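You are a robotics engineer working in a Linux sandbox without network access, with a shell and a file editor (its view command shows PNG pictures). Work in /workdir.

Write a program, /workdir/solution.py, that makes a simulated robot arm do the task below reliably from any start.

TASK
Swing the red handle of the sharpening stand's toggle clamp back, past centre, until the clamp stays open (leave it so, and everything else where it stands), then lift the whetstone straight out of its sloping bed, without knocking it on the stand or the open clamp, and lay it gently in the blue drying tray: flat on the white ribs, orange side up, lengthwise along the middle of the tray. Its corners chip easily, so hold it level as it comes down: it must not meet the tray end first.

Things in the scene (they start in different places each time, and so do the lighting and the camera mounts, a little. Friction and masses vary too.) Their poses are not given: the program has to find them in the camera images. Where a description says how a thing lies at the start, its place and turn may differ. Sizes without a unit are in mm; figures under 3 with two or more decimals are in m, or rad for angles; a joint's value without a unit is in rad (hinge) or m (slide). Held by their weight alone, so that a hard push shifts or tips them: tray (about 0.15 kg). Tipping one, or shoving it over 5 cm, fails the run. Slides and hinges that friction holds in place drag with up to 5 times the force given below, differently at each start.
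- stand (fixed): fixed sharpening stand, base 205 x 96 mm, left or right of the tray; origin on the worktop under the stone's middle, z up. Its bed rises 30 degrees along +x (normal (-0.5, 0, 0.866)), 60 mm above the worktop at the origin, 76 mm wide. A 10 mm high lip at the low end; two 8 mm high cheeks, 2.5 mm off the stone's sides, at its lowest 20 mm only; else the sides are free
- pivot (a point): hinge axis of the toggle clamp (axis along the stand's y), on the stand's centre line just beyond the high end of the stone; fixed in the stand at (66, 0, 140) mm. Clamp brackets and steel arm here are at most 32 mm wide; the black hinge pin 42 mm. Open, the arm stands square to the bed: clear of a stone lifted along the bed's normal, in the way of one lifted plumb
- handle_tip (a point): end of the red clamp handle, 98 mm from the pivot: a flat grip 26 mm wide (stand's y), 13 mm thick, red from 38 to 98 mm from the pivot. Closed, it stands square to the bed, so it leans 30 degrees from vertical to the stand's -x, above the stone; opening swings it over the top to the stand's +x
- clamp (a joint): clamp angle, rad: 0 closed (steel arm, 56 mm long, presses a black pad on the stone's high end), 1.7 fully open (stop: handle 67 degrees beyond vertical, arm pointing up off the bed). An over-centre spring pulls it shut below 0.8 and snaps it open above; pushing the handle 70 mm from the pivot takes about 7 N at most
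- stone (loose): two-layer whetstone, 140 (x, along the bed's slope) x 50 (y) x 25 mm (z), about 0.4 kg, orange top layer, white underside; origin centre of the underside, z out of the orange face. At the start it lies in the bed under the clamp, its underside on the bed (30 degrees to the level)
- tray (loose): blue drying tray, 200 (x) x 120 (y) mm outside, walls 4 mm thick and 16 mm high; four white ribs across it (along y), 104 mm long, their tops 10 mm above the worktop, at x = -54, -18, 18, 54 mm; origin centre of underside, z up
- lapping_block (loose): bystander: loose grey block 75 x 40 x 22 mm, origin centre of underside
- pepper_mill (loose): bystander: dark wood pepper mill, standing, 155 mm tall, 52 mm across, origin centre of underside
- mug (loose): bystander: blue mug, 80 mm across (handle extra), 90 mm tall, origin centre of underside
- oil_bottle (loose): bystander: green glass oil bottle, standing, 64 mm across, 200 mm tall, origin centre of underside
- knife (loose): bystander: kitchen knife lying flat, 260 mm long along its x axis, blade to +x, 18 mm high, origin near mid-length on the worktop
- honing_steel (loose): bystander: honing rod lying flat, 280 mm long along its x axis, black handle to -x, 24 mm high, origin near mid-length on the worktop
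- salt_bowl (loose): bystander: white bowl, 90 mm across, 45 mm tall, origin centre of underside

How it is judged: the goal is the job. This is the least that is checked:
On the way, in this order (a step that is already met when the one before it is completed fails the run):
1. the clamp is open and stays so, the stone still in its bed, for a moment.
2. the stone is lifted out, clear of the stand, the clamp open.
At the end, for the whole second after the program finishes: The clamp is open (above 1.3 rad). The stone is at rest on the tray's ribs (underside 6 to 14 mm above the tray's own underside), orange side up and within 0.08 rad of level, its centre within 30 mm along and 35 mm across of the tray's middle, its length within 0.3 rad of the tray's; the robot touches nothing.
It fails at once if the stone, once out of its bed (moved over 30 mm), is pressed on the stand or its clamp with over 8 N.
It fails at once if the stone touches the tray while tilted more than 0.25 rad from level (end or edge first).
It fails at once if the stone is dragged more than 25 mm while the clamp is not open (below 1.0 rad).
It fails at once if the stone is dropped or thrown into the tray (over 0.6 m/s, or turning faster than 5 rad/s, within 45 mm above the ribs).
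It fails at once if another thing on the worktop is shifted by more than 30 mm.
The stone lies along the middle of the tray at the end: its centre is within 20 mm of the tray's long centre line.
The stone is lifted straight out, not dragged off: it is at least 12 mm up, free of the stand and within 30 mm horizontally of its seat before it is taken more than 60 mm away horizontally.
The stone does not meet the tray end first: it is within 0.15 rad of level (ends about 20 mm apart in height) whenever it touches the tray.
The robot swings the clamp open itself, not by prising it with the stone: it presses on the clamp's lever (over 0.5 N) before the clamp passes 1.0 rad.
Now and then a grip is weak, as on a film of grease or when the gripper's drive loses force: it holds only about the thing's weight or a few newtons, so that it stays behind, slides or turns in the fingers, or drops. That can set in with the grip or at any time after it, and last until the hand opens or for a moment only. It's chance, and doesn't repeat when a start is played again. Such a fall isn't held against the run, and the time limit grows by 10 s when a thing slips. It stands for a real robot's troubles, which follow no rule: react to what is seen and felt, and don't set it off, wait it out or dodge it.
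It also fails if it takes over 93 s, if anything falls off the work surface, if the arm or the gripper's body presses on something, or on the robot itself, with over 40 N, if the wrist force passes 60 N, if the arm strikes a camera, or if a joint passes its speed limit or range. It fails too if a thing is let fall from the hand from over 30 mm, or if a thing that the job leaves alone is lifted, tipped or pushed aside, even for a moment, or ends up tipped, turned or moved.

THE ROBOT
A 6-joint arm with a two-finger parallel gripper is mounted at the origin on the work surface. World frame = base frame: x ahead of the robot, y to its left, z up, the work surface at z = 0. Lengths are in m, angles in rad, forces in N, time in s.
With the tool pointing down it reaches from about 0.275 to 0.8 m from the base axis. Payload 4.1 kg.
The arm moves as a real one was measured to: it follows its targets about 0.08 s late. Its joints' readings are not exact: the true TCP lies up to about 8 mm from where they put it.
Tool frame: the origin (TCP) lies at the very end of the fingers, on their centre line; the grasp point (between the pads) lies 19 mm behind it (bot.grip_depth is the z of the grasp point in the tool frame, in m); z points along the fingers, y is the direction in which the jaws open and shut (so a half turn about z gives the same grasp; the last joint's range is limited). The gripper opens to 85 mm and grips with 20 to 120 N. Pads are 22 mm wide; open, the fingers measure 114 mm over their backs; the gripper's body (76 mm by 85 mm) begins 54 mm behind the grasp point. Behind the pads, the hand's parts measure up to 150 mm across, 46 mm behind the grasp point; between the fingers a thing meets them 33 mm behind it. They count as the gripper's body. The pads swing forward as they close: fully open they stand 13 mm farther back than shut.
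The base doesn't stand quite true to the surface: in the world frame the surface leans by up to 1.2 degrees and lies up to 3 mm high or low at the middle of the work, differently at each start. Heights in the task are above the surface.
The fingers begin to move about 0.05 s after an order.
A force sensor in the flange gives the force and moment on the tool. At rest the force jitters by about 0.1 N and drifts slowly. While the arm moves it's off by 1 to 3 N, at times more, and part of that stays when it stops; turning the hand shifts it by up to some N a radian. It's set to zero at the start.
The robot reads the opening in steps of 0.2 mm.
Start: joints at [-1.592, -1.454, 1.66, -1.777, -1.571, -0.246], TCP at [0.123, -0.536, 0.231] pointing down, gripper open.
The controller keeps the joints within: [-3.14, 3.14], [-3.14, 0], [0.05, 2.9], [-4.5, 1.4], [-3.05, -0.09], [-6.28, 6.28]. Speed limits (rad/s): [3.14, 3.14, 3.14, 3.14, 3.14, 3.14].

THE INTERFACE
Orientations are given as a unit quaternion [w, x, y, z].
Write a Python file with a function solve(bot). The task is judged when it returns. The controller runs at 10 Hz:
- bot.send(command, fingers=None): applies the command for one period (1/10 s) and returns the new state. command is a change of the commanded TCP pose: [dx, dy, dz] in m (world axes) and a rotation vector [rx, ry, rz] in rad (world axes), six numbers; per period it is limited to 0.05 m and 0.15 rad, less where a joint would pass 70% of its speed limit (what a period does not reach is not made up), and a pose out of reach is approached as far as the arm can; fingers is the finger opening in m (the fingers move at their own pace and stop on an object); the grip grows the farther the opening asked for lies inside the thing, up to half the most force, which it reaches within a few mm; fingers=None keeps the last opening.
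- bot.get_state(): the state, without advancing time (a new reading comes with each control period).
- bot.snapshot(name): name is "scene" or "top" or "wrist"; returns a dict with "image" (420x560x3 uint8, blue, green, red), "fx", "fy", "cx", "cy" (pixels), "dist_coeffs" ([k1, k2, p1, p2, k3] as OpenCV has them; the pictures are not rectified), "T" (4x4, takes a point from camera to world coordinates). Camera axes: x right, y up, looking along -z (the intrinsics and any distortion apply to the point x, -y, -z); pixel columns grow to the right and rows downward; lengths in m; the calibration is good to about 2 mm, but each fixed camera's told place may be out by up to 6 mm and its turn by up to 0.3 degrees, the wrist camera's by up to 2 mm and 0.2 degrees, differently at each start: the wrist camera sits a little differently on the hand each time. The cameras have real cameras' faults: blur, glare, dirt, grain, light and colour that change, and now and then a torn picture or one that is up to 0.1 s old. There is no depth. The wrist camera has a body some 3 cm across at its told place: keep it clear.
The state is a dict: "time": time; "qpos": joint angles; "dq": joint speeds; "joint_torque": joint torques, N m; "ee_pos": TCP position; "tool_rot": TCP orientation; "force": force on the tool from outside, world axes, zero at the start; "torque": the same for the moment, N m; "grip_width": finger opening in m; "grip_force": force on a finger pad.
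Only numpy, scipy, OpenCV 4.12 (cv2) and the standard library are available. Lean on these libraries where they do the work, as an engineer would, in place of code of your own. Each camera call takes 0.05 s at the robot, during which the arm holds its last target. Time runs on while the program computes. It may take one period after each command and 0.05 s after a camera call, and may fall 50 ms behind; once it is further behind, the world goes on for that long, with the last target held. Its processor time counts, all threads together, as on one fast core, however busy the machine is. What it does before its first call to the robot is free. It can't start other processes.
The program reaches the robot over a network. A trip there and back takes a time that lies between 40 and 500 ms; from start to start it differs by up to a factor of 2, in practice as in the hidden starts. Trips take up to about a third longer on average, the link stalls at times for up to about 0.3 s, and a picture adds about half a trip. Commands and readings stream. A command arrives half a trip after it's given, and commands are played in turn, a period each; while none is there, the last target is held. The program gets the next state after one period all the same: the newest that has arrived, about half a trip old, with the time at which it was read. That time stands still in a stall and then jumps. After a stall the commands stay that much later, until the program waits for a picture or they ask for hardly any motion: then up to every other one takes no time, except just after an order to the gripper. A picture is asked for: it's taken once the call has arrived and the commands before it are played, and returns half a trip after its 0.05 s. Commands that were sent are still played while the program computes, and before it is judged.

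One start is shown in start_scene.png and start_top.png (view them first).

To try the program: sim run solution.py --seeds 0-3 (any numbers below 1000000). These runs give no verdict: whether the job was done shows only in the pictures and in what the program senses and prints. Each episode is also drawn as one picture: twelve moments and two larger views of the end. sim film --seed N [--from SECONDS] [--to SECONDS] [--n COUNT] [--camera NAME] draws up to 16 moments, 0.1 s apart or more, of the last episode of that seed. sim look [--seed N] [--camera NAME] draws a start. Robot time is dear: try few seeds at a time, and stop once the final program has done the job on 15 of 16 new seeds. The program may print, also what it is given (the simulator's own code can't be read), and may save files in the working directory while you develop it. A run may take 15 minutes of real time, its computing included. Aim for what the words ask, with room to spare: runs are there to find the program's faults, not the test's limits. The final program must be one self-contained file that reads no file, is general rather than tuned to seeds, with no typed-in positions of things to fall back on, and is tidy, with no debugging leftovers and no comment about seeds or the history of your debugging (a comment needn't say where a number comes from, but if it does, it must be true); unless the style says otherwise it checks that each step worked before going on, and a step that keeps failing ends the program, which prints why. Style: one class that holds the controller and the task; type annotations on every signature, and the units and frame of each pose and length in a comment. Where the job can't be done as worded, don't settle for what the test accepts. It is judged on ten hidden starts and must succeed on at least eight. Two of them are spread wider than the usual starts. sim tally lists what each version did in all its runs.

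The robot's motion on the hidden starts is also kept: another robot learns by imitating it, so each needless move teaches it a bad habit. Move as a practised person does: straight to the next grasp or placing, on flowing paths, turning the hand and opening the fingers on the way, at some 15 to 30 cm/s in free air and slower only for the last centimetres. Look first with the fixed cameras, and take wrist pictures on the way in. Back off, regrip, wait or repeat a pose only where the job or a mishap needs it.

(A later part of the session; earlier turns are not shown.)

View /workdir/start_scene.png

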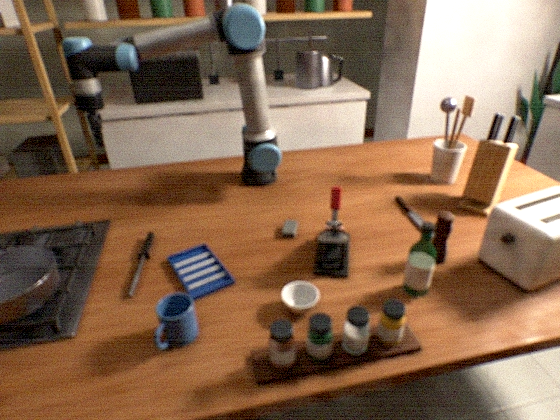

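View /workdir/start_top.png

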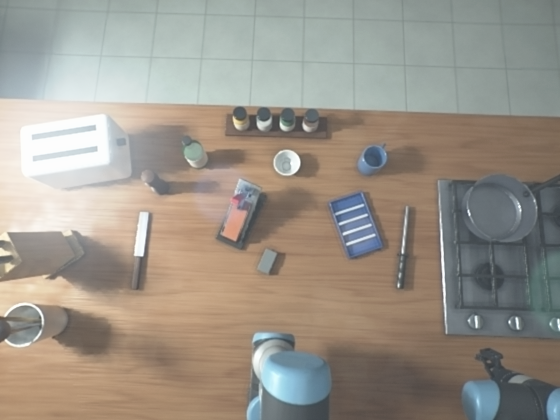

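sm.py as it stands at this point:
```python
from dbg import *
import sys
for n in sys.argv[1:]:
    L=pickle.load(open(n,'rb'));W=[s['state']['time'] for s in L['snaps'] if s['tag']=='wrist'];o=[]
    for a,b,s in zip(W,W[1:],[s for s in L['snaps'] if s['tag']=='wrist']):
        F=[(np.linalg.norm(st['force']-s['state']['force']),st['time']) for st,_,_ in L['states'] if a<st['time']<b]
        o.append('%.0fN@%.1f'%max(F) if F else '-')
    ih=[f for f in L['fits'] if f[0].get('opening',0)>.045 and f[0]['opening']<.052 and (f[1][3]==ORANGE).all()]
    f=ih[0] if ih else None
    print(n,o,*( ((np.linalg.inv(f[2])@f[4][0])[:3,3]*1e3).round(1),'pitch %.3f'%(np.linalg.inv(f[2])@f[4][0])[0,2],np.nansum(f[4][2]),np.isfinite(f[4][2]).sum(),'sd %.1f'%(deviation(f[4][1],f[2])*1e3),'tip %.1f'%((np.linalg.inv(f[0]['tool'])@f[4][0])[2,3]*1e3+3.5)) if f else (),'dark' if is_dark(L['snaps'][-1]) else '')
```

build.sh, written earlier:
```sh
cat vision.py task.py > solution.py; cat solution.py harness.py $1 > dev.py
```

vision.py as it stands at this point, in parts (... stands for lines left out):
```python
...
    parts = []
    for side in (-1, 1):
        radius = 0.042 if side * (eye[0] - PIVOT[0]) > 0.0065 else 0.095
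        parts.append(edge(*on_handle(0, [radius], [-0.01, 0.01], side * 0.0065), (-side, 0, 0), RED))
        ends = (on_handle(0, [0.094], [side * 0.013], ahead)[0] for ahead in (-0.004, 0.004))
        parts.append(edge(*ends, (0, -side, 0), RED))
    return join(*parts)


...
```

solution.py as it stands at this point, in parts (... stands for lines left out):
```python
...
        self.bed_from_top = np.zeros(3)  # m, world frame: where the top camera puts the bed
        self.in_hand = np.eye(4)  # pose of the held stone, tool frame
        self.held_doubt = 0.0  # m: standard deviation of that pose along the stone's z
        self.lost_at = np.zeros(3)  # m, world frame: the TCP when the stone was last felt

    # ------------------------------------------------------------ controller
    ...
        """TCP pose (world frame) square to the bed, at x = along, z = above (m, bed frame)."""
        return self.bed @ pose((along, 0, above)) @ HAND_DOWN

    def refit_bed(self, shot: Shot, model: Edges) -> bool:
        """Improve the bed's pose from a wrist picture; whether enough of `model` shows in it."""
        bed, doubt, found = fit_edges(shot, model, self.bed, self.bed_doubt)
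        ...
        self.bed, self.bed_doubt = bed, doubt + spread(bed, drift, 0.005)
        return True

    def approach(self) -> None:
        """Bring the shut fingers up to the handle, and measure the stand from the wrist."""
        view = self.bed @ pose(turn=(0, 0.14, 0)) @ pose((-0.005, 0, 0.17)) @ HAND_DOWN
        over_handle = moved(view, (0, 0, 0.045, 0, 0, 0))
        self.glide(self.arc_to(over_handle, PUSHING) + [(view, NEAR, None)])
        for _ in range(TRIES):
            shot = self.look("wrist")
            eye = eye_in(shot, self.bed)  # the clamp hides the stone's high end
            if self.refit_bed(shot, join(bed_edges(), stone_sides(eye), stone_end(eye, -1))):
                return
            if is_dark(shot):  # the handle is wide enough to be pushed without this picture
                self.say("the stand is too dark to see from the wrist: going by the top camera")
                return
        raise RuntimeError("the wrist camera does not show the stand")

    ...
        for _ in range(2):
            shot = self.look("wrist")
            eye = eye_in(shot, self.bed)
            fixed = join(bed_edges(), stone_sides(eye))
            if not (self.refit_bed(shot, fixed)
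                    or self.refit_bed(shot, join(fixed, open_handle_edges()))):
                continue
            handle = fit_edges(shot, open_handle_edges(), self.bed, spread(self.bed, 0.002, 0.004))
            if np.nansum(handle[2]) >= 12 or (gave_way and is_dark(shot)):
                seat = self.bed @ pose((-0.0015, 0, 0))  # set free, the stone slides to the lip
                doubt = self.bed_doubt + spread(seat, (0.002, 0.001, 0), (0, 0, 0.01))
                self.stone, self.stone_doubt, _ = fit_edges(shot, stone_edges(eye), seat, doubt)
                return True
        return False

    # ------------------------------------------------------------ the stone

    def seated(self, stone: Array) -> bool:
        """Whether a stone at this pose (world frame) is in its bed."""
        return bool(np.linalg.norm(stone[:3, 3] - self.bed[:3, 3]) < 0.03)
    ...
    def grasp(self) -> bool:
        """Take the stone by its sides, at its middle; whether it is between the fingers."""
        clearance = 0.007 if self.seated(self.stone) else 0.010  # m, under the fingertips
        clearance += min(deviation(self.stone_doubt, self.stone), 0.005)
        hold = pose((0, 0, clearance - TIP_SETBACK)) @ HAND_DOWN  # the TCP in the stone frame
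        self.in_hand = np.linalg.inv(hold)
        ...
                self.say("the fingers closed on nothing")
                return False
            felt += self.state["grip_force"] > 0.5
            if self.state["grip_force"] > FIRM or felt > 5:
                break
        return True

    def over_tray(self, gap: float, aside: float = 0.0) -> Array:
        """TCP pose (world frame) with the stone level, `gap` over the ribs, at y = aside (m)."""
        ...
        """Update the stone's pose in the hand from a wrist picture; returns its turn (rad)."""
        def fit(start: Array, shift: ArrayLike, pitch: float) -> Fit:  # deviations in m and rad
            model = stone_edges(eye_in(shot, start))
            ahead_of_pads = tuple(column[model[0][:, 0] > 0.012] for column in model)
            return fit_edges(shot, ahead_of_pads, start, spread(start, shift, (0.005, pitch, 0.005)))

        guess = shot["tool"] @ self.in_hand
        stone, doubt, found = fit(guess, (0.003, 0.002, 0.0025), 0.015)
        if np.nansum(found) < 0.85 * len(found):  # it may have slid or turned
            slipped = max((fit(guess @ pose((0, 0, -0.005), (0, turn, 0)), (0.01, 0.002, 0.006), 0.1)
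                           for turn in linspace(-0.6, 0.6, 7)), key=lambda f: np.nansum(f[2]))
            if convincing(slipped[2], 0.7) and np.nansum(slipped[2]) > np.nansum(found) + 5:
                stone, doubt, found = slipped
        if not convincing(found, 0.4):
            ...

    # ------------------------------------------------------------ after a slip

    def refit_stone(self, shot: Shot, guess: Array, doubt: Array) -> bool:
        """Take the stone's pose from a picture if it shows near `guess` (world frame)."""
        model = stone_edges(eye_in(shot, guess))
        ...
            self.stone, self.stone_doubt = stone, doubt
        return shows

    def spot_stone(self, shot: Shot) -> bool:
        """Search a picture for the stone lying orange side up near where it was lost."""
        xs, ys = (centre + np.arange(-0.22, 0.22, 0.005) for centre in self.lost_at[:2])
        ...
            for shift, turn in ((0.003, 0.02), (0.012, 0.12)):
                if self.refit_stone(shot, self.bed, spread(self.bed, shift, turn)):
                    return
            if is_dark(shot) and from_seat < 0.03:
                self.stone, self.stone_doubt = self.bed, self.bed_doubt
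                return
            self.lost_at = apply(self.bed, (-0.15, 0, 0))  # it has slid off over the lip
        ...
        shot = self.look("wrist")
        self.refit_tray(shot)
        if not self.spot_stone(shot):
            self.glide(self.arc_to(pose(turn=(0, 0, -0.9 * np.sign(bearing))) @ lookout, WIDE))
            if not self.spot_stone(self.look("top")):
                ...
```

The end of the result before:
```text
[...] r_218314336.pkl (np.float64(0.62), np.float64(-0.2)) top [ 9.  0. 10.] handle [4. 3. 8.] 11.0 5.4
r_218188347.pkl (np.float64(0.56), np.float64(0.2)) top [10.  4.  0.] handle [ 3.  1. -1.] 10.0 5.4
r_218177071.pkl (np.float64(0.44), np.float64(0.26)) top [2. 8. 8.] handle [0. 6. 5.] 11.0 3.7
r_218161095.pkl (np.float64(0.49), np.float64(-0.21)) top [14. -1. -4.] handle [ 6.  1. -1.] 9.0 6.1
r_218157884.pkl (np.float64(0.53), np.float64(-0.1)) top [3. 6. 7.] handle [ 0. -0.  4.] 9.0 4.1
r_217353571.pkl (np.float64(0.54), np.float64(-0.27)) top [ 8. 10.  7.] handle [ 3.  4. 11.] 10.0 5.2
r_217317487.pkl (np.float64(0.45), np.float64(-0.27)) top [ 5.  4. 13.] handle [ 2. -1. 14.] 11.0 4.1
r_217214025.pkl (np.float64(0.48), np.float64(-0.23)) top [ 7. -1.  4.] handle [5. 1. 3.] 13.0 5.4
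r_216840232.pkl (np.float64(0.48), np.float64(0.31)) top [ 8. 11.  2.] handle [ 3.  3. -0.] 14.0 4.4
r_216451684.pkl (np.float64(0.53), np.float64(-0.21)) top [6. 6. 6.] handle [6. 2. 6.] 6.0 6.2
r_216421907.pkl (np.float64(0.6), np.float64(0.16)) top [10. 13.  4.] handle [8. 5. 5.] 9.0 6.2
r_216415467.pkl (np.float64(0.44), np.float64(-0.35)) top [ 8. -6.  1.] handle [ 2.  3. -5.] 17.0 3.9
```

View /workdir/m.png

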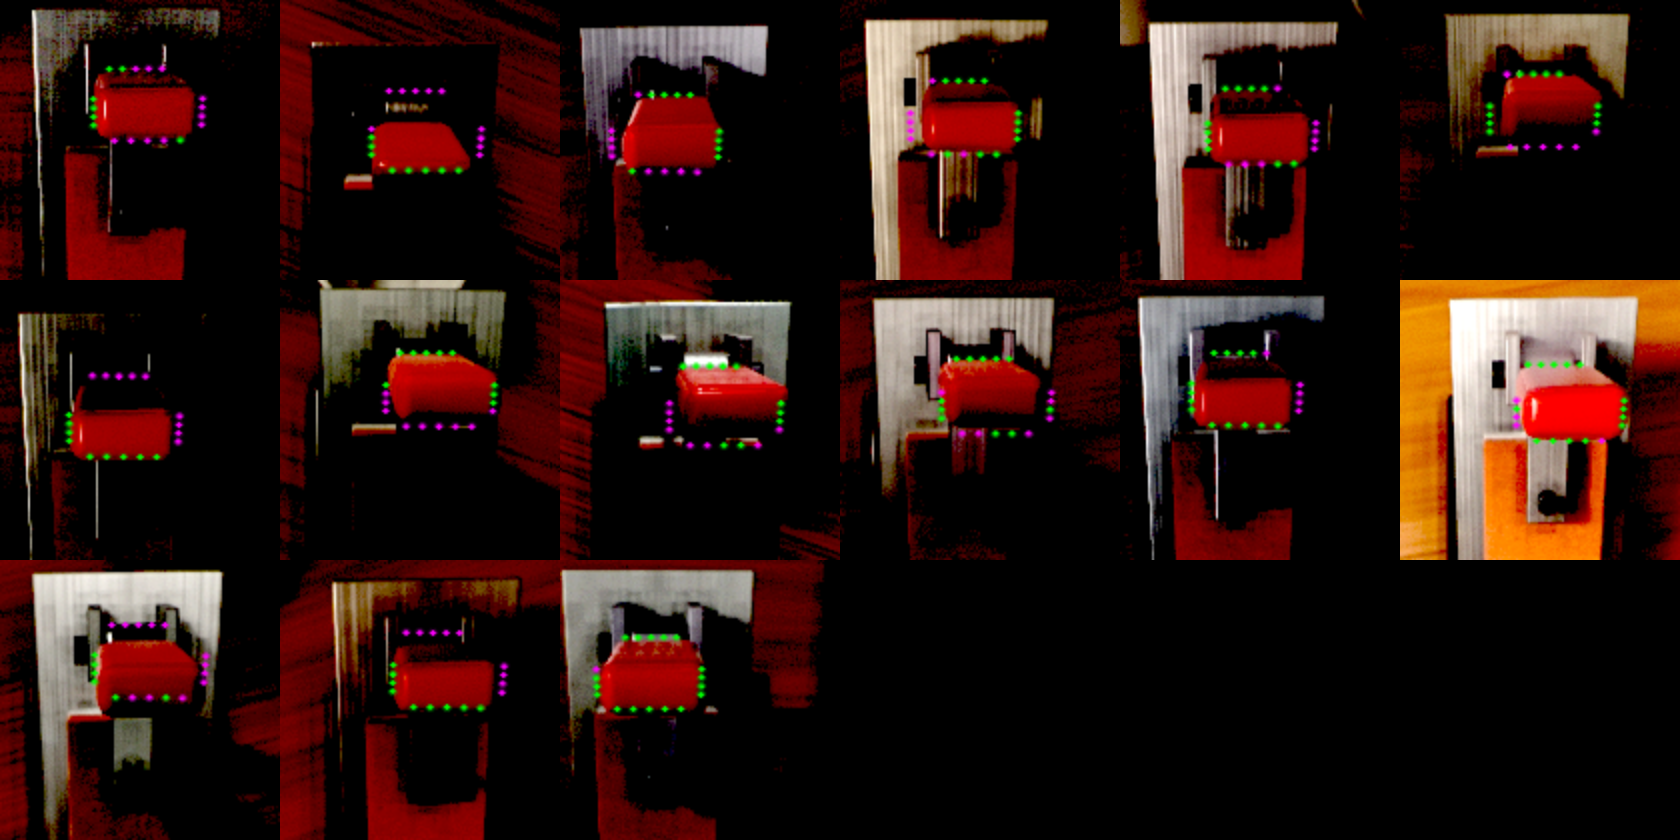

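```bash
cd /workdir; python3 - <<'E'
s=open('vision.py').read()
def rep(a,b):
    global s
    assert a in s,a
    s=s.replace(a,b)
rep('''        parts.append(edge(*on_handle(0, [radius], [-0.01, 0.01], side * 0.0065), (-side, 0, 0), RED))
        ends = (on_handle(0, [0.094], [side * 0.013], ahead)[0] for ahead in (-0.004, 0.004))
        parts.append(edge(*ends, (0, -side, 0), RED))
''','''        face = on_handle(0, [radius], [-0.01, 0.01], side * 0.006)
        flank = [on_handle(0, [0.094], [side * 0.012], ahead)[0] for ahead in (-0.004, 0.004)]
        parts += [edge(*face, (-side, 0, 0), RED), edge(*flank, (0, -side, 0), RED)]
''')
open('vision.py','w').write(s)
s=open('task.py').read()
a=s.index("    def refit_bed");b=s.index("    def approach")
s=s[:a]+'''    def refit_bed(self, shot: Shot, model: Edges, enough: int = 20) -> bool:
        """Improve the bed's pose from a wrist picture; whether enough of `model` shows in it.

        A dark picture must show `enough` edge points, any other a good part of them all.
        """
        bed, doubt, found = fit_edges(shot, model, self.bed, self.bed_doubt)
        dark = is_dark(shot)
        if np.nansum(found) < (enough if dark else 0.4 * len(found)):
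            return False
        self.bed, self.bed_doubt = bed, doubt + spread(bed, 0.003 if dark else 0.0015, 0.005)
        return True

'''+s[b:]
rep('''            if is_dark(shot):  # the handle is wide enough to be pushed without this picture
                self.say("the stand is too dark to see from the wrist: going by the top camera")
''','''            if is_dark(shot) and self.refit_bed(shot, join(bed_edges(), shut_handle_edges(eye)), 7):
                self.say("the stone is too dark to see from the wrist: going by the handle")
''')
rep('''            fixed = join(bed_edges(), stone_sides(eye))
            if not (self.refit_bed(shot, fixed)
                    or self.refit_bed(shot, join(fixed, open_handle_edges()))):
                continue
''','''            self.refit_bed(shot, join(bed_edges(), stone_sides(eye)), 28)
''')
rep('''                seat = self.bed @ pose((-0.0015, 0, 0))  # set free, the stone slides to the lip
                doubt = self.bed_doubt + spread(seat, (0.002, 0.001, 0), (0, 0, 0.01))
                self.stone, self.stone_doubt, _ = fit_edges(shot, stone_edges(eye), seat, doubt)
''','''                self.stone = self.bed @ pose((-0.0015, 0, 0))  # set free, it slides to the lip
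                self.stone_doubt = self.bed_doubt + spread(self.bed, (0.002, 0.001, 0), 0.005)
                self.refit_stone(shot, self.stone, self.stone_doubt)
''')
rep("self.stone), 0.005)","self.stone), 0.003)")
rep('''        self.lost_at = np.zeros(3)''','''        self.was_held = False  # whether the fingers met the stone when they last closed
        self.lost_at = np.zeros(3)''')
rep('''        felt = 0
''','''        felt, self.was_held = 0, False
''')
rep('''            if self.state["grip_force"] > FIRM or felt > 5:
                break
        return True''','''            if self.state["grip_force"] > FIRM or felt > 5:
                break
        self.was_held = True
        return True''')
rep('''            if is_dark(shot) and from_seat < 0.03:
''','''            if is_dark(shot) and self.was_held and from_seat < 0.03:  # it stayed behind
''')
rep('''            ahead_of_pads = tuple(column[model[0][:, 0] > 0.012] for column in model)
            return fit_edges(shot, ahead_of_pads, start, spread(start, shift, (0.005, pitch, 0.005)))
''','''            model = tuple(column[model[0][:, 0] > 0.012] for column in model)  # ahead of the pads
            return fit_edges(shot, model, start, spread(start, shift, (0.005, pitch, 0.005)))
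''')
rep('''            slipped = max((fit(guess @ pose((0, 0, -0.005), (0, turn, 0)), (0.01, 0.002, 0.006), 0.1)
                           for turn in linspace(-0.6, 0.6, 7)), key=lambda f: np.nansum(f[2]))
''','''            fits = [fit(guess @ pose((0, 0, -0.005), (0, turn, 0)), (0.01, 0.002, 0.006), 0.1)
                    for turn in linspace(-0.6, 0.6, 7)]
            slipped = fits[np.argmax([np.nansum(met) for _, _, met in fits])]
''')
rep("so its readings","so its readings") if False else None
rep('''        self.glide(self.arc_to''','''        self.glide(self.arc_to''')
# the stone fit now serves the ordinary grasp too
a=s.index("    def refit_stone");b=s.index("    def spot_stone");blk=s[a:b];s=s[:a]+s[b:]
rep("    def seated(",blk+"    def seated(")
open('task.py','w').write(s)
E
sh build.sh;  awk 'length>100{print FNR": "$0}' solution.py; sed -n '/the job$/,$p' solution.py; sim run dev.py --seeds 230,216 | grep -v "drawn" | tee out.txt; python3 sm.py $(grep -o 'data/.*pkl' out.txt)
```

```text
# ---------------------------------------------------------------- the job

PERIOD = 0.1  # s
FREE, NEAR, CLOSE = 0.28, 0.17, 0.07  # m/s: in free air, near things, the last centimetres
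TURN_RATE = 0.8  # rad/s
CREEP_STEP, CREEP_LEAD = 0.0004, 0.0011  # m: per period, and ahead of the last reading
PUSHING, WIDE, GRIPPING, RELEASED = 0.008, 0.078, 0.040, 0.066  # m: finger openings
TIP_SETBACK = 0.0035  # m: fingertips behind the TCP at the stone's width
HAND_DOWN = pose(turn=(np.pi, 0, 0))  # the tool frame in a frame whose z it points against
WORK_X, WORK_Y = np.arange(0.2, 0.85, 0.005), np.arange(-0.5, 0.5, 0.005)  # m, world frame
ANY_YAW = np.radians(np.arange(-90, 90, 6))  # rad: headings of a thing whose ends are alike
OVER_CLAMP = 0.245  # m, world frame: TCP height at which the stone clears the open clamp
FIRM = 45.0  # N on a pad: a sound grip gives about 60
OPEN_HAND = np.vstack([  # m, tool frame: the fingers' backs, and the linkage behind them
    grid([-0.011, 0.011], [-0.054, -0.04, 0.04, 0.054], linspace(-0.15, -0.01, 15)),
    grid([-0.02, 0.02], linspace(-0.075, 0.075, 11), linspace(-0.15, -0.06, 10))])
STAND_BOXES = np.array([  # m, bed frame: opposite corners of the bed and of the open clamp
    [(-0.082, -0.038, -0.015), (BED_END, 0.038, -0.003)],
    [(0.084, -0.021, 0), (0.125, 0.021, 0.096)], [(0.1, -0.013, 0.01), (0.196, 0.013, 0.045)]])
TRIES = 3


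class WhetstoneTask:
    """The arm's controller and the steps of the job.

    A step that keeps failing raises a RuntimeError that says why.
    """

    def __init__(self, bot: Any) -> None:
        self.bot = bot
        self.state = bot.get_state()
        self.target = self.tool()  # commanded TCP pose, world frame
        self.bed = self.tray = self.stone = np.eye(4)  # poses, world frame, set when seen
        self.bed_doubt = self.stone_doubt = np.eye(6)  # covariances (m, rad, world axes)
        self.tray_doubt = 0.005  # m: standard deviation of the tray's height
        self.bed_from_top = np.zeros(3)  # m, world frame: where the top camera puts the bed
        self.in_hand = np.eye(4)  # pose of the held stone, tool frame
        self.held_doubt = 0.0  # m: standard deviation of that pose along the stone's z
        self.was_held = False  # whether the fingers met the stone when they last closed
        self.lost_at = np.zeros(3)  # m, world frame: the TCP when the stone was last felt

    # ------------------------------------------------------------ controller

    def say(self, text: str) -> None:
        """Report progress."""
        print(f"{self.state['time']:5.1f} s  {text}")

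    def tool(self) -> Array:
        """The TCP's pose (world frame) as last read."""
        turn = Rotation.from_quat(self.state["tool_rot"], scalar_first=True).as_rotvec()
        return pose(self.state["ee_pos"], turn)

    def step(self, goal: Array, fingers: Optional[float] = None) -> None:
        """Command the TCP pose `goal` (world frame) and an opening (m) for one period."""
        self.state = self.bot.send(difference(goal, self.target), fingers)
        self.target = goal

    def glide(self, path: Sequence[Waypoint], stop: Optional[Callable[[], bool]] = None) -> bool:
        """Move past waypoints without halting; False if `stop` cut the move short.

        Each waypoint is a TCP pose (world frame), with the speed (m/s) and the finger opening
        (m, or None to keep it) for the way there.
        """
        start = self.target
        knots = np.array([np.zeros(6)] + [difference(goal, start) for goal, _, _ in path])
        legs = np.diff(knots, axis=0)
        spans = np.maximum(np.linalg.norm(legs[:, :3], axis=1) / [speed for _, speed, _ in path],
                           np.linalg.norm(legs[:, 3:], axis=1) / TURN_RATE)
        times = np.r_[0, np.cumsum(spans + 1e-6)]
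        ticks = PERIOD * np.arange(-2, np.ceil(times[-1] / PERIOD) + 3)
        track = np.stack([np.interp(ticks, times, column) for column in knots.T], 1)
        track = convolve1d(track, np.array([1, 3, 4, 3, 1]) / 12, axis=0, mode="nearest")
        for tick, change in zip(ticks[1:], track[1:]):
            leg = int(np.clip(np.searchsorted(times, tick) - 1, 0, len(path) - 1))
            self.step(moved(start, change), path[leg][2])
            if stop is not None and stop():
                return False
        return True

    def arc_to(self, goal: Array, fingers: float) -> list[Waypoint]:
        """A free-air path around the base to the TCP pose `goal` (world frame)."""
        change = difference(goal, self.target)
        ends = np.array([complex(*self.target[:2, 3]), complex(*goal[:2, 3])])
        path = []
        for share in linspace(0, 1, 9)[1:]:
            via = moved(self.target, share * change)
            radius, bearing = (np.interp(share, (0, 1), v) for v in (abs(ends), np.angle(ends)))
            via[:2, 3] = radius * np.cos(bearing), radius * np.sin(bearing)
            via[2, 3] += 0.02 * abs(ends[1] - ends[0]) * np.sin(np.pi * share)
            path.append((via, FREE, fingers))
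        return path

    def empty_handed(self) -> bool:
        """Whether the fingers have closed past the stone's width; keeps lost_at up to date."""
        if self.state["grip_width"] < 2 * STONE_HALF_WIDTH - 0.005:
            return True
        self.lost_at = self.state["ee_pos"].copy()
        return False

    def look(self, camera: str) -> Shot:
        """Take a picture; a wrist picture also carries the TCP's pose and the finger opening."""
        shot = dict(self.bot.snapshot(camera))
        self.state = self.bot.get_state()
        if camera == "wrist":
            shot.update(tool=self.tool(), opening=self.state["grip_width"])
        if np.linalg.norm(self.state["ee_pos"] - self.target[:3, 3]) > 0.004:
            self.target = self.tool()  # the controller cut a command short
        return shot

    # ------------------------------------------------------------ finding the stand and tray

    def survey(self) -> None:
        """Find the stand and the tray with the fixed cameras."""
        yaws = np.radians(np.arange(-72, 73, 6))
        for _ in range(TRIES):
            top, scene = self.look("top"), self.look("scene")
            above = match_map(top, tint(top, 1), STAND_FROM_ABOVE, WORK_X, WORK_Y, yaws)
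            afar = match_map(scene, tint(scene, 1), STAND_FROM_AFAR, WORK_X, WORK_Y, yaws)
            both = (2 * above + maximum_filter(afar, (1, 9, 7))) / 3
            stand, stand_score = best_match(both, WORK_X, WORK_Y, yaws)
            trays = match_map(top, tint(top, 0), TRAY_FROM_ABOVE, WORK_X, WORK_Y, ANY_YAW)
            self.tray, tray_score = best_match(trays, WORK_X, WORK_Y, ANY_YAW)
            if min(stand_score, tray_score) > 0.58:
                break
        else:
            raise RuntimeError("the fixed cameras do not show both the stand and the tray")
        bed, nearly = stand @ BED, spread(stand, (0.005, 0.005, 0.001), (0.002, 0.002, 0.05))
        self.bed = fit_edges(top, join(bed_edges(), stone_edges(eye_in(top, bed))), bed, nearly)[0]
        self.bed_from_top = self.bed[:3, 3].copy()
        self.bed_doubt = spread(stand, (0.009, 0.009, 0.006), (0.012, 0.012, 0.035))
        self.say(f"stand at {stand[:2, 3].round(3)} (match {stand_score:.2f}), "
                 f"tray at {self.tray[:2, 3].round(3)} (match {tray_score:.2f})")

    def corrected(self, from_top: Array) -> Array:
        """A pose (world frame) from the top camera, less the error it showed at the stand."""
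        return moved(from_top, np.r_[(self.bed[:3, 3] - self.bed_from_top)[:2], 0, 0, 0, 0])

    def over_bed(self, along: float, above: float) -> Array:
        """TCP pose (world frame) square to the bed, at x = along, z = above (m, bed frame)."""
        return self.bed @ pose((along, 0, above)) @ HAND_DOWN

    def refit_bed(self, shot: Shot, model: Edges, enough: int = 20) -> bool:
        """Improve the bed's pose from a wrist picture; whether enough of `model` shows in it.

        A dark picture must show `enough` edge points, any other a good part of them all.
        """
        bed, doubt, found = fit_edges(shot, model, self.bed, self.bed_doubt)
        dark = is_dark(shot)
        if np.nansum(found) < (enough if dark else 0.4 * len(found)):
            return False
        self.bed, self.bed_doubt = bed, doubt + spread(bed, 0.003 if dark else 0.0015, 0.005)
        return True

    def approach(self) -> None:
        """Bring the shut fingers up to the handle, and measure the stand from the wrist."""
        view = self.bed @ pose(turn=(0, 0.14, 0)) @ pose((-0.005, 0, 0.17)) @ HAND_DOWN
        over_handle = moved(view, (0, 0, 0.045, 0, 0, 0))
        self.glide(self.arc_to(over_handle, PUSHING) + [(view, NEAR, None)])
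        for _ in range(TRIES):
            shot = self.look("wrist")
            eye = eye_in(shot, self.bed)  # the clamp hides the stone's high end
            if self.refit_bed(shot, join(bed_edges(), stone_sides(eye), stone_end(eye, -1))):
                return
            if is_dark(shot) and self.refit_bed(shot, join(bed_edges(), shut_handle_edges(eye)), 7):
                self.say("the stone is too dark to see from the wrist: going by the handle")
                return
        raise RuntimeError("the wrist camera does not show the stand")

    # ------------------------------------------------------------ the clamp

    def pushing(self, angle: float) -> Array:
        """TCP pose (world frame) at which the fingertips meet the handle at clamp `angle`."""
        along, _, above = on_handle(angle, [0.078], [0], -0.0065)[0]
        return self.over_bed(along - 0.011, above)

    def stone_view(self) -> Array:
        """TCP pose (world frame) from which both the open handle and the seated stone show."""
        return self.over_bed(0.05, 0.115)

    def open_clamp(self) -> None:
        """Push the handle past centre, come back over the stone, and see that it stays open."""
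        def jammed() -> bool:
            felt.append(float(np.linalg.norm(self.state["force"] - free)))
            return felt[-1] > 38

        for last in (1.2, 1.45, 1.55):  # rad: how far to follow the handle
            free, felt = self.state["force"].copy(), []  # N
            push = [(self.pushing(-0.2), NEAR, PUSHING), (self.pushing(0.05), CLOSE, None)]
            push += [(self.pushing(angle), 0.11, None) for angle in linspace(0.3, last, 4)]
            back = [(self.over_bed(0.14, 0.108), NEAR, None),
                    (self.over_bed(0.095, 0.118), NEAR, WIDE), (self.stone_view(), NEAR, WIDE)]
            if not self.glide(push + back, jammed):
                self.glide([(self.tool() @ pose((-0.01, 0, -0.04)), NEAR, None)])
                raise RuntimeError("the handle does not give way")
            if self.see_clamp_open(gave_way=max(felt) > 6):
                self.say("the clamp is open")
                return
            self.say("the clamp is not seen to be open")
        raise RuntimeError("the clamp is not seen to stay open")

    def see_clamp_open(self, gave_way: bool) -> bool:
        """Whether the handle lies at its open stop; also measures the stone in its bed.

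        If the picture is too dark to show the handle, it counts that it was felt to give way.
        """
        for _ in range(2):
            shot = self.look("wrist")
            eye = eye_in(shot, self.bed)
            self.refit_bed(shot, join(bed_edges(), stone_sides(eye)), 28)
            handle = fit_edges(shot, open_handle_edges(), self.bed, spread(self.bed, 0.002, 0.004))
            if np.nansum(handle[2]) >= 12 or (gave_way and is_dark(shot)):
                self.stone = self.bed @ pose((-0.0015, 0, 0))  # set free, it slides to the lip
                self.stone_doubt = self.bed_doubt + spread(self.bed, (0.002, 0.001, 0), 0.005)
                self.refit_stone(shot, self.stone, self.stone_doubt)
                return True
        return False

    # ------------------------------------------------------------ the stone

    def refit_stone(self, shot: Shot, guess: Array, doubt: Array) -> bool:
        """Take the stone's pose from a picture if it shows near `guess` (world frame)."""
        model = stone_edges(eye_in(shot, guess))
        stone, doubt, found = fit_edges(shot, model, guess, doubt)
        ends = found[model[1][:, 1] != 0]  # wood between two things shows sides, but no ends
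        shows = convincing(found, 0.55 if is_dark(shot) else 0.7) and bool(np.nansum(ends) >= 7)
        if shows:
            self.stone, self.stone_doubt = stone, doubt
        return shows

    def seated(self, stone: Array) -> bool:
        """Whether a stone at this pose (world frame) is in its bed."""
        return bool(np.linalg.norm(stone[:3, 3] - self.bed[:3, 3]) < 0.03)

    def require_room(self, tool: Array) -> None:
        """Give up if the open hand would hit the stand on coming down to `tool` (world frame)."""
        hand = apply(np.linalg.inv(self.bed) @ tool, OPEN_HAND)
        if any(np.all((low < hand) & (hand < high), axis=1).any() for low, high in STAND_BOXES):
            raise RuntimeError("the stone lies too close to the stand for the hand to fit")

    def grasp(self) -> bool:
        """Take the stone by its sides, at its middle; whether it is between the fingers."""
        clearance = 0.007 if self.seated(self.stone) else 0.010  # m, under the fingertips
        clearance += min(deviation(self.stone_doubt, self.stone), 0.003)
        hold = pose((0, 0, clearance - TIP_SETBACK)) @ HAND_DOWN  # the TCP in the stone frame
        self.in_hand = np.linalg.inv(hold)
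        path = [(self.stone @ pose((0, 0, height)) @ hold, speed, WIDE)
                for height, speed in ((0.05, NEAR), (0.018, NEAR), (0, CLOSE))]
        self.lost_at = self.stone[:3, 3]
        self.require_room(path[-1][0])
        free = self.state["force"].copy()  # N
        if not self.glide(path, lambda: bool(np.linalg.norm(self.state["force"] - free) > 12)):
            self.say("the fingers met something on the way down")
            self.glide([(path[0][0], NEAR, None)])
            return False
        return self.squeeze()

    def squeeze(self) -> bool:
        """Close the fingers; whether the stone is between them."""
        felt, self.was_held = 0, False
        for opening in [0.058, 0.051, 0.047] + 18 * [GRIPPING]:  # slowly where the pads meet it
            self.step(self.target, opening)
            if self.empty_handed():
                self.say("the fingers closed on nothing")
                return False
            felt += self.state["grip_force"] > 0.5
            if self.state["grip_force"] > FIRM or felt > 5:
                break
        self.was_held = True
        return True

    def over_tray(self, gap: float, aside: float = 0.0) -> Array:
        """TCP pose (world frame) with the stone level, `gap` over the ribs, at y = aside (m)."""
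        return self.tray @ pose((0, aside, RIB_HEIGHT + gap)) @ np.linalg.inv(self.in_hand)

    def way_to_tray(self) -> list[Waypoint]:
        """The held stone's path: straight out, then clear of the stand to beside the tray."""
        def lifted(shift: ArrayLike) -> Array:  # shift in m, frame of the stone where it lay
            return self.stone @ pose(shift) @ np.linalg.inv(self.in_hand)

        # It ends on the near side of the tray, far enough out for the stone to hide no rib.
        across = apply(np.linalg.inv(self.tray), [self.stone[:3, 3], self.bed[:3, 3]])[:, 1]
        aside = 0.13 * np.sign(across[0] if abs(across[0]) > TRAY_CORNER[1] else across[1]) - 0.009
        view = self.over_tray(0.10, aside)
        path = [(lifted((0.001, 0, 0.015)), CLOSE, None), (lifted((0, 0, 0.055)), NEAR, None)]
        if self.seated(self.stone):  # leave sideways, shy of the clamp, and only then turn level
            side = np.sign(apply(np.linalg.inv(self.bed), view[:3, 3])[1])
            leave = lifted((-0.01, side * 0.09, 0.07))
        else:
            leave = lifted((0, 0, 0.09))
        clamp = apply(self.bed, grid(linspace(0.08, 0.19, 6), [0], [0.03]))
        if cdist(linspace(leave[:2, 3], view[:2, 3], 20), clamp[:, :2]).min() < 0.12:  # go over it
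            leave[2, 3] = view[2, 3] = OVER_CLAMP
        return path + [(leave, FREE, None), (view, FREE, None)]

    def carry(self) -> bool:
        """Lift the stone and bring it level beside the tray; whether it came along."""
        if self.tray[:3, 0] @ self.stone[:3, 0] < 0:
            self.tray = self.tray @ pose(turn=(0, 0, np.pi))
        start, path = self.target, self.way_to_tray()

        def weak_at_the_start() -> bool:
            return bool(self.state["grip_force"] < FIRM
                        and np.linalg.norm(difference(self.target, start)[:3]) < 0.012)

        for _ in range(TRIES):
            if not weak_at_the_start() and self.glide(
                    path, lambda: self.empty_handed() or weak_at_the_start()):
                return self.sight_tray()
            if self.empty_handed():
                return False
            self.say(f"the grip is weak ({self.state['grip_force']:.0f} N): gripping again")
            self.glide([(start, CLOSE, RELEASED)])
            if not self.squeeze():
                return False
        raise RuntimeError("the grip stays weak")

    def sight_tray(self) -> bool:
        """Measure the tray and the held stone in one picture; whether the stone is still held."""
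        for _ in range(2):
            shot = self.look("wrist")
            if self.empty_handed() or self.refit_tray(shot):
                break
        else:
            self.say("the tray does not show from the wrist: going by the top camera")
        return self.level_stone(shot)

    def level_stone(self, shot: Shot) -> bool:
        """See how the stone lies in the hand and level it if need be; whether it is still held."""
        for _ in range(TRIES):
            if self.empty_handed():
                return False
            turned = self.refit_held_stone(shot)
            if turned < 0.06:
                return True
            self.say(f"the stone has turned {turned:.2f} rad in the fingers: levelling it")
            level = self.over_tray(0)
            level[:3, 3] = self.target[:3, 3]
            self.glide([(level, NEAR, None)], self.empty_handed)
            shot = self.look("wrist")
        raise RuntimeError("the stone will not stay level in the fingers")

    def refit_held_stone(self, shot: Shot) -> float:
        """Update the stone's pose in the hand from a wrist picture; returns its turn (rad)."""
        def fit(start: Array, shift: ArrayLike, pitch: float) -> Fit:  # deviations in m and rad
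            model = stone_edges(eye_in(shot, start))
            model = tuple(column[model[0][:, 0] > 0.012] for column in model)  # ahead of the pads
            return fit_edges(shot, model, start, spread(start, shift, (0.005, pitch, 0.005)))

        guess = shot["tool"] @ self.in_hand
        stone, doubt, found = fit(guess, (0.003, 0.002, 0.0025), 0.015)
        if np.nansum(found) < 0.85 * len(found):  # it may have slid or turned
            fits = [fit(guess @ pose((0, 0, -0.005), (0, turn, 0)), (0.01, 0.002, 0.006), 0.1)
                    for turn in linspace(-0.6, 0.6, 7)]
            slipped = fits[np.argmax([np.nansum(met) for _, _, met in fits])]
            if convincing(slipped[2], 0.7) and np.nansum(slipped[2]) > np.nansum(found) + 5:
                stone, doubt, found = slipped
        if not convincing(found, 0.4):
            self.say("the held stone does not show well: going by feel")
            self.held_doubt = 0.005
            return 0.0
        self.in_hand, self.held_doubt = np.linalg.inv(shot["tool"]) @ stone, deviation(doubt, stone)
        return float(np.linalg.norm(difference(stone, guess)[3:]))

    def gap_doubt(self) -> float:
        """Standard deviation (m) of the held stone's height over the ribs."""
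        return float(np.hypot(self.tray_doubt, self.held_doubt))

    def height_over_ribs(self) -> float:
        """How far (m) the commanded TCP is above where the stone is due to meet the ribs."""
        return float(self.target[2, 3] - self.over_tray(0)[2, 3])

    def lower(self, hanging: float) -> bool:
        """Bring the stone to just over the ribs; whether it is still held.

        `hanging` is the upward force (N) read while the stone hangs free.
        """
        def met() -> bool:
            return bool(self.state["force"][2] > hanging + 6)

        def slipped() -> bool:
            return bool(abs(self.state["grip_force"] - grip) > 4)

        for _ in range(TRIES):
            grip, now = self.state["grip_force"], self.height_over_ribs()
            gap = 2 * self.gap_doubt() - 0.0015
            centred = max(now - 0.045, min(now, 0.055))
            stages = ((centred, FREE), (gap + 0.035, NEAR), (gap + 0.005, CLOSE), (gap, CLOSE / 3))
            path = [(self.over_tray(min(height, now)), speed, None) for height, speed in stages]
            if self.glide(path, lambda: met() or slipped()) or met():
                break
            if self.height_over_ribs() > centred:  # if it is to fall, then onto the ribs
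                self.glide(path[:1], self.empty_handed)
            if self.empty_handed():
                break
            self.say("the grip has changed: looking at the stone again")
            if not self.level_stone(self.look("wrist")):
                break
        return not self.empty_handed()

    def lay(self) -> bool:
        """Lower the stone until the ribs are felt, and let go; whether it got there."""
        hanging = self.state["force"][2]
        if not self.lower(hanging):
            return False
        # The arm is stiff and its readings come late, so the target never leads them by much.
        while self.state["force"][2] < hanging + 3.5 and not self.empty_handed():
            if self.height_over_ribs() < -0.008 - 3 * self.gap_doubt():
                raise RuntimeError("the stone does not meet the ribs")
            lead = self.state["ee_pos"][2] - self.target[2, 3]
            drop = np.clip(CREEP_LEAD - lead, 0, CREEP_STEP)
            self.step(moved(self.target, (0, 0, -drop, 0, 0, 0)))
        if self.empty_handed():
            return False
        self.step(self.tool(), RELEASED)
        self.say(f"touched down {1000 * self.height_over_ribs():+.1f} mm from where due")
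        self.step(self.target)
        self.glide([(moved(self.target, (0, 0, height, 0, 0, 0)), speed, None)
                    for height, speed in ((0.02, CLOSE), (0.09, FREE))])
        return True

    def in_place(self) -> bool:
        """Whether the stone as last seen lies flat along the middle of the tray."""
        relative = np.linalg.inv(self.tray) @ self.stone
        x, y, z = relative[:3, 3]
        skew = np.arcsin(abs(np.sin(heading(relative))))
        self.say(f"stone, from the tray's middle: {1000 * x:+.0f} mm along, "
                 f"{1000 * y:+.0f} mm across, {1000 * z:.0f} mm up, turned {skew:.2f} rad, "
                 f"tilted {np.arccos(min(relative[2, 2], 1)):.2f} rad")
        return bool(abs(x) < 0.02 and abs(y) < 0.012 and abs(z - RIB_HEIGHT) < 0.006
                    and skew < 0.15 and relative[2, 2] > np.cos(0.06))

    def refit_tray(self, shot: Shot) -> bool:
        """Improve the tray's pose from a wrist picture; whether the tray shows in it."""
        tray, doubt, found = fit_tray(shot, self.tray, np.hypot(self.tray_doubt, 0.003))
        shows = bool(np.nansum(found) >= (22 if is_dark(shot) else 70))
        if shows:
            self.tray, self.tray_doubt = tray, deviation(doubt, tray)
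        return shows

    def see_laid(self) -> bool:
        """Whether the picture from over the tray shows the stone in place."""
        for _ in range(2):
            shot = self.look("wrist")
            self.refit_tray(shot)
            due = self.tray @ pose((0, 0, RIB_HEIGHT))
            doubt = spread(due, (0.005, 0.005, 0.002), (0.015, 0.015, 0.04))
            if self.refit_stone(shot, due, doubt):
                return self.in_place()
            # Too dark for the stone itself, which still hides the middle of the white ribs.
            ribs = apply(due, grid(RIB_PLACES, [-0.04, -0.012, 0.012, 0.04], [0])).reshape(4, 4, 3)
            green = sample(shot["image"][..., 1], project(shot, ribs)).mean(0)
            if is_dark(shot) and green[1:3].max() < 0.3 * green[[0, 3]].max():
                self.say("the stone covers the middle of the ribs")
                return True
        return False

    # ------------------------------------------------------------ after a slip

    def spot_stone(self, shot: Shot) -> bool:
        """Search a picture for the stone lying orange side up near where it was lost."""
        xs, ys = (centre + np.arange(-0.22, 0.22, 0.005) for centre in self.lost_at[:2])
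        scores = match_map(shot, tint(shot, 1), STONE_FROM_ABOVE, xs, ys, ANY_YAW)
        for _ in range(5):
            guess, _ = best_match(scores, xs, ys, ANY_YAW)
            guess[2, 3] = self.tray[2, 3] + 0.005
            for tilt in (0.02, 0.15):
                if self.refit_stone(shot, guess, spread(guess, 0.008, (tilt, tilt, 0.06))):
                    return True
            scores[:, np.hypot(xs[:, None] - guess[0, 3], ys - guess[1, 3]) < 0.03] = -1
        return False

    def find_stone(self) -> None:
        """Open the hand, find where the stone has got to, and look at it from above."""
        self.say("the stone is not where it should be: looking for it")
        from_seat = np.linalg.norm(self.lost_at - self.bed[:3, 3])
        if from_seat < 0.09:
            self.glide([(self.stone_view(), NEAR, WIDE)])
            shot = self.look("wrist")
            for shift, turn in ((0.003, 0.02), (0.012, 0.12)):
                if self.refit_stone(shot, self.bed, spread(self.bed, shift, turn)):
                    return
            if is_dark(shot) and self.was_held and from_seat < 0.03:  # it stayed behind
                self.stone, self.stone_doubt = self.bed, self.bed_doubt
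                return
            self.lost_at = apply(self.bed, (-0.15, 0, 0))  # it has slid off over the lip
        # The wrist camera's clearest view lies a little ahead of the fingers.
        bearing = np.arctan2(self.lost_at[1], self.lost_at[0])
        radius = max(np.hypot(*self.lost_at[:2]) - 0.04, 0.3)
        lookout = pose((radius * np.cos(bearing), radius * np.sin(bearing), OVER_CLAMP),
                       (0, 0, heading(self.target))) @ HAND_DOWN
        rise = moved(self.target, (0, 0, max(0.2 - self.target[2, 3], 0), 0, 0, 0))
        self.glide([(rise, FREE, WIDE), (lookout, FREE, WIDE)])
        shot = self.look("wrist")
        self.refit_tray(shot)
        if not self.spot_stone(shot):
            self.glide(self.arc_to(pose(turn=(0, 0, -0.9 * np.sign(bearing))) @ lookout, WIDE))
            if not self.spot_stone(self.look("top")):
                raise RuntimeError("the stone is nowhere to be seen orange side up")
            self.stone = self.corrected(self.stone)
            self.glide(self.arc_to(lookout, WIDE))
        if self.stone[:2, 0] @ self.stone[:2, 3] < 0:
            self.stone = self.stone @ pose(turn=(0, 0, np.pi))
        view = self.stone @ pose((0, 0, 0.1)) @ HAND_DOWN
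        self.require_room(view)
        self.glide([(view, FREE, WIDE)])
        shot = self.look("wrist")
        self.refit_tray(shot)
        self.refit_stone(shot, self.stone, self.stone_doubt + spread(self.stone, 0.004, 0.03))

    # ------------------------------------------------------------ the whole

    def run(self) -> None:
        """Do the job, taking the stone up again if it slips."""
        self.survey()
        self.approach()
        self.open_clamp()
        self.tray = self.corrected(self.tray)
        for _ in range(TRIES + 1):
            if self.grasp() and self.carry() and self.lay() and self.see_laid():
                return
            self.find_stone()
            if not self.seated(self.stone) and self.in_place():
                return
        raise RuntimeError("the stone keeps slipping")


def solve(bot: Any) -> None:
    """Run the job on `bot` and print how it ended."""
    task = WhetstoneTask(bot)
    try:
        task.run()
        task.say("done")
    except RuntimeError as reason:
        task.say(f"stopped: {reason}")
seed 230: ran (19.27 s, 0.85 s of it while the program computed)
  peaks (forces smoothed over 0.04 s; joint_speed as a share of its limit): {'wrist_N': 18.97, 'joint_speed': 0.45}
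  printed:
      0.9 s  stand at [ 0.46 -0.24] (match 0.82), tray at [0.425 0.135] (match 0.96)
      4.8 s  the stone is too dark to see from the wrist: going by the handle
      8.3 s  the clamp is open
     16.1 s  touched down +0.5 mm from where due
     17.7 s  stone, from the tray's middle: -2 mm along, +1 mm across, 11 mm up, turned 0.00 rad, tilted 0.00 rad
     17.7 s  done
    data/r_218431345.pkl
seed 216: ran (19.31 s, 0.62 s of it while the program computed)
  peaks (forces smoothed over 0.04 s; joint_speed as a share of its limit): {'wrist_N': 20.65, 'joint_speed': 0.4}
  printed:
      0.7 s  stand at [0.44 0.26] (match 0.87), tray at [ 0.42  -0.125] (match 0.95)
      8.9 s  the clamp is open
     16.2 s  touched down -0.0 mm from where due
     17.8 s  stone, from the tray's middle: -0 mm along, +2 mm across, 8 mm up, turned 0.02 rad, tilted 0.01 rad
     17.8 s  done
    data/r_218433638.pkl
2 run
data/r_218431345.pkl ['11N@6.1', '14N@10.5', '23N@16.4'] [-4.9 -0.7 -4. ] pitch 0.001 35.0 40 sd 1.0 tip 14.0 dark
data/r_218433638.pkl ['15N@7.0', '16N@11.1', '24N@16.4'] [ 2.3 -0.5  2.1] pitch -0.000 37.0 42 sd 1.0 tip 7.9 dark
```

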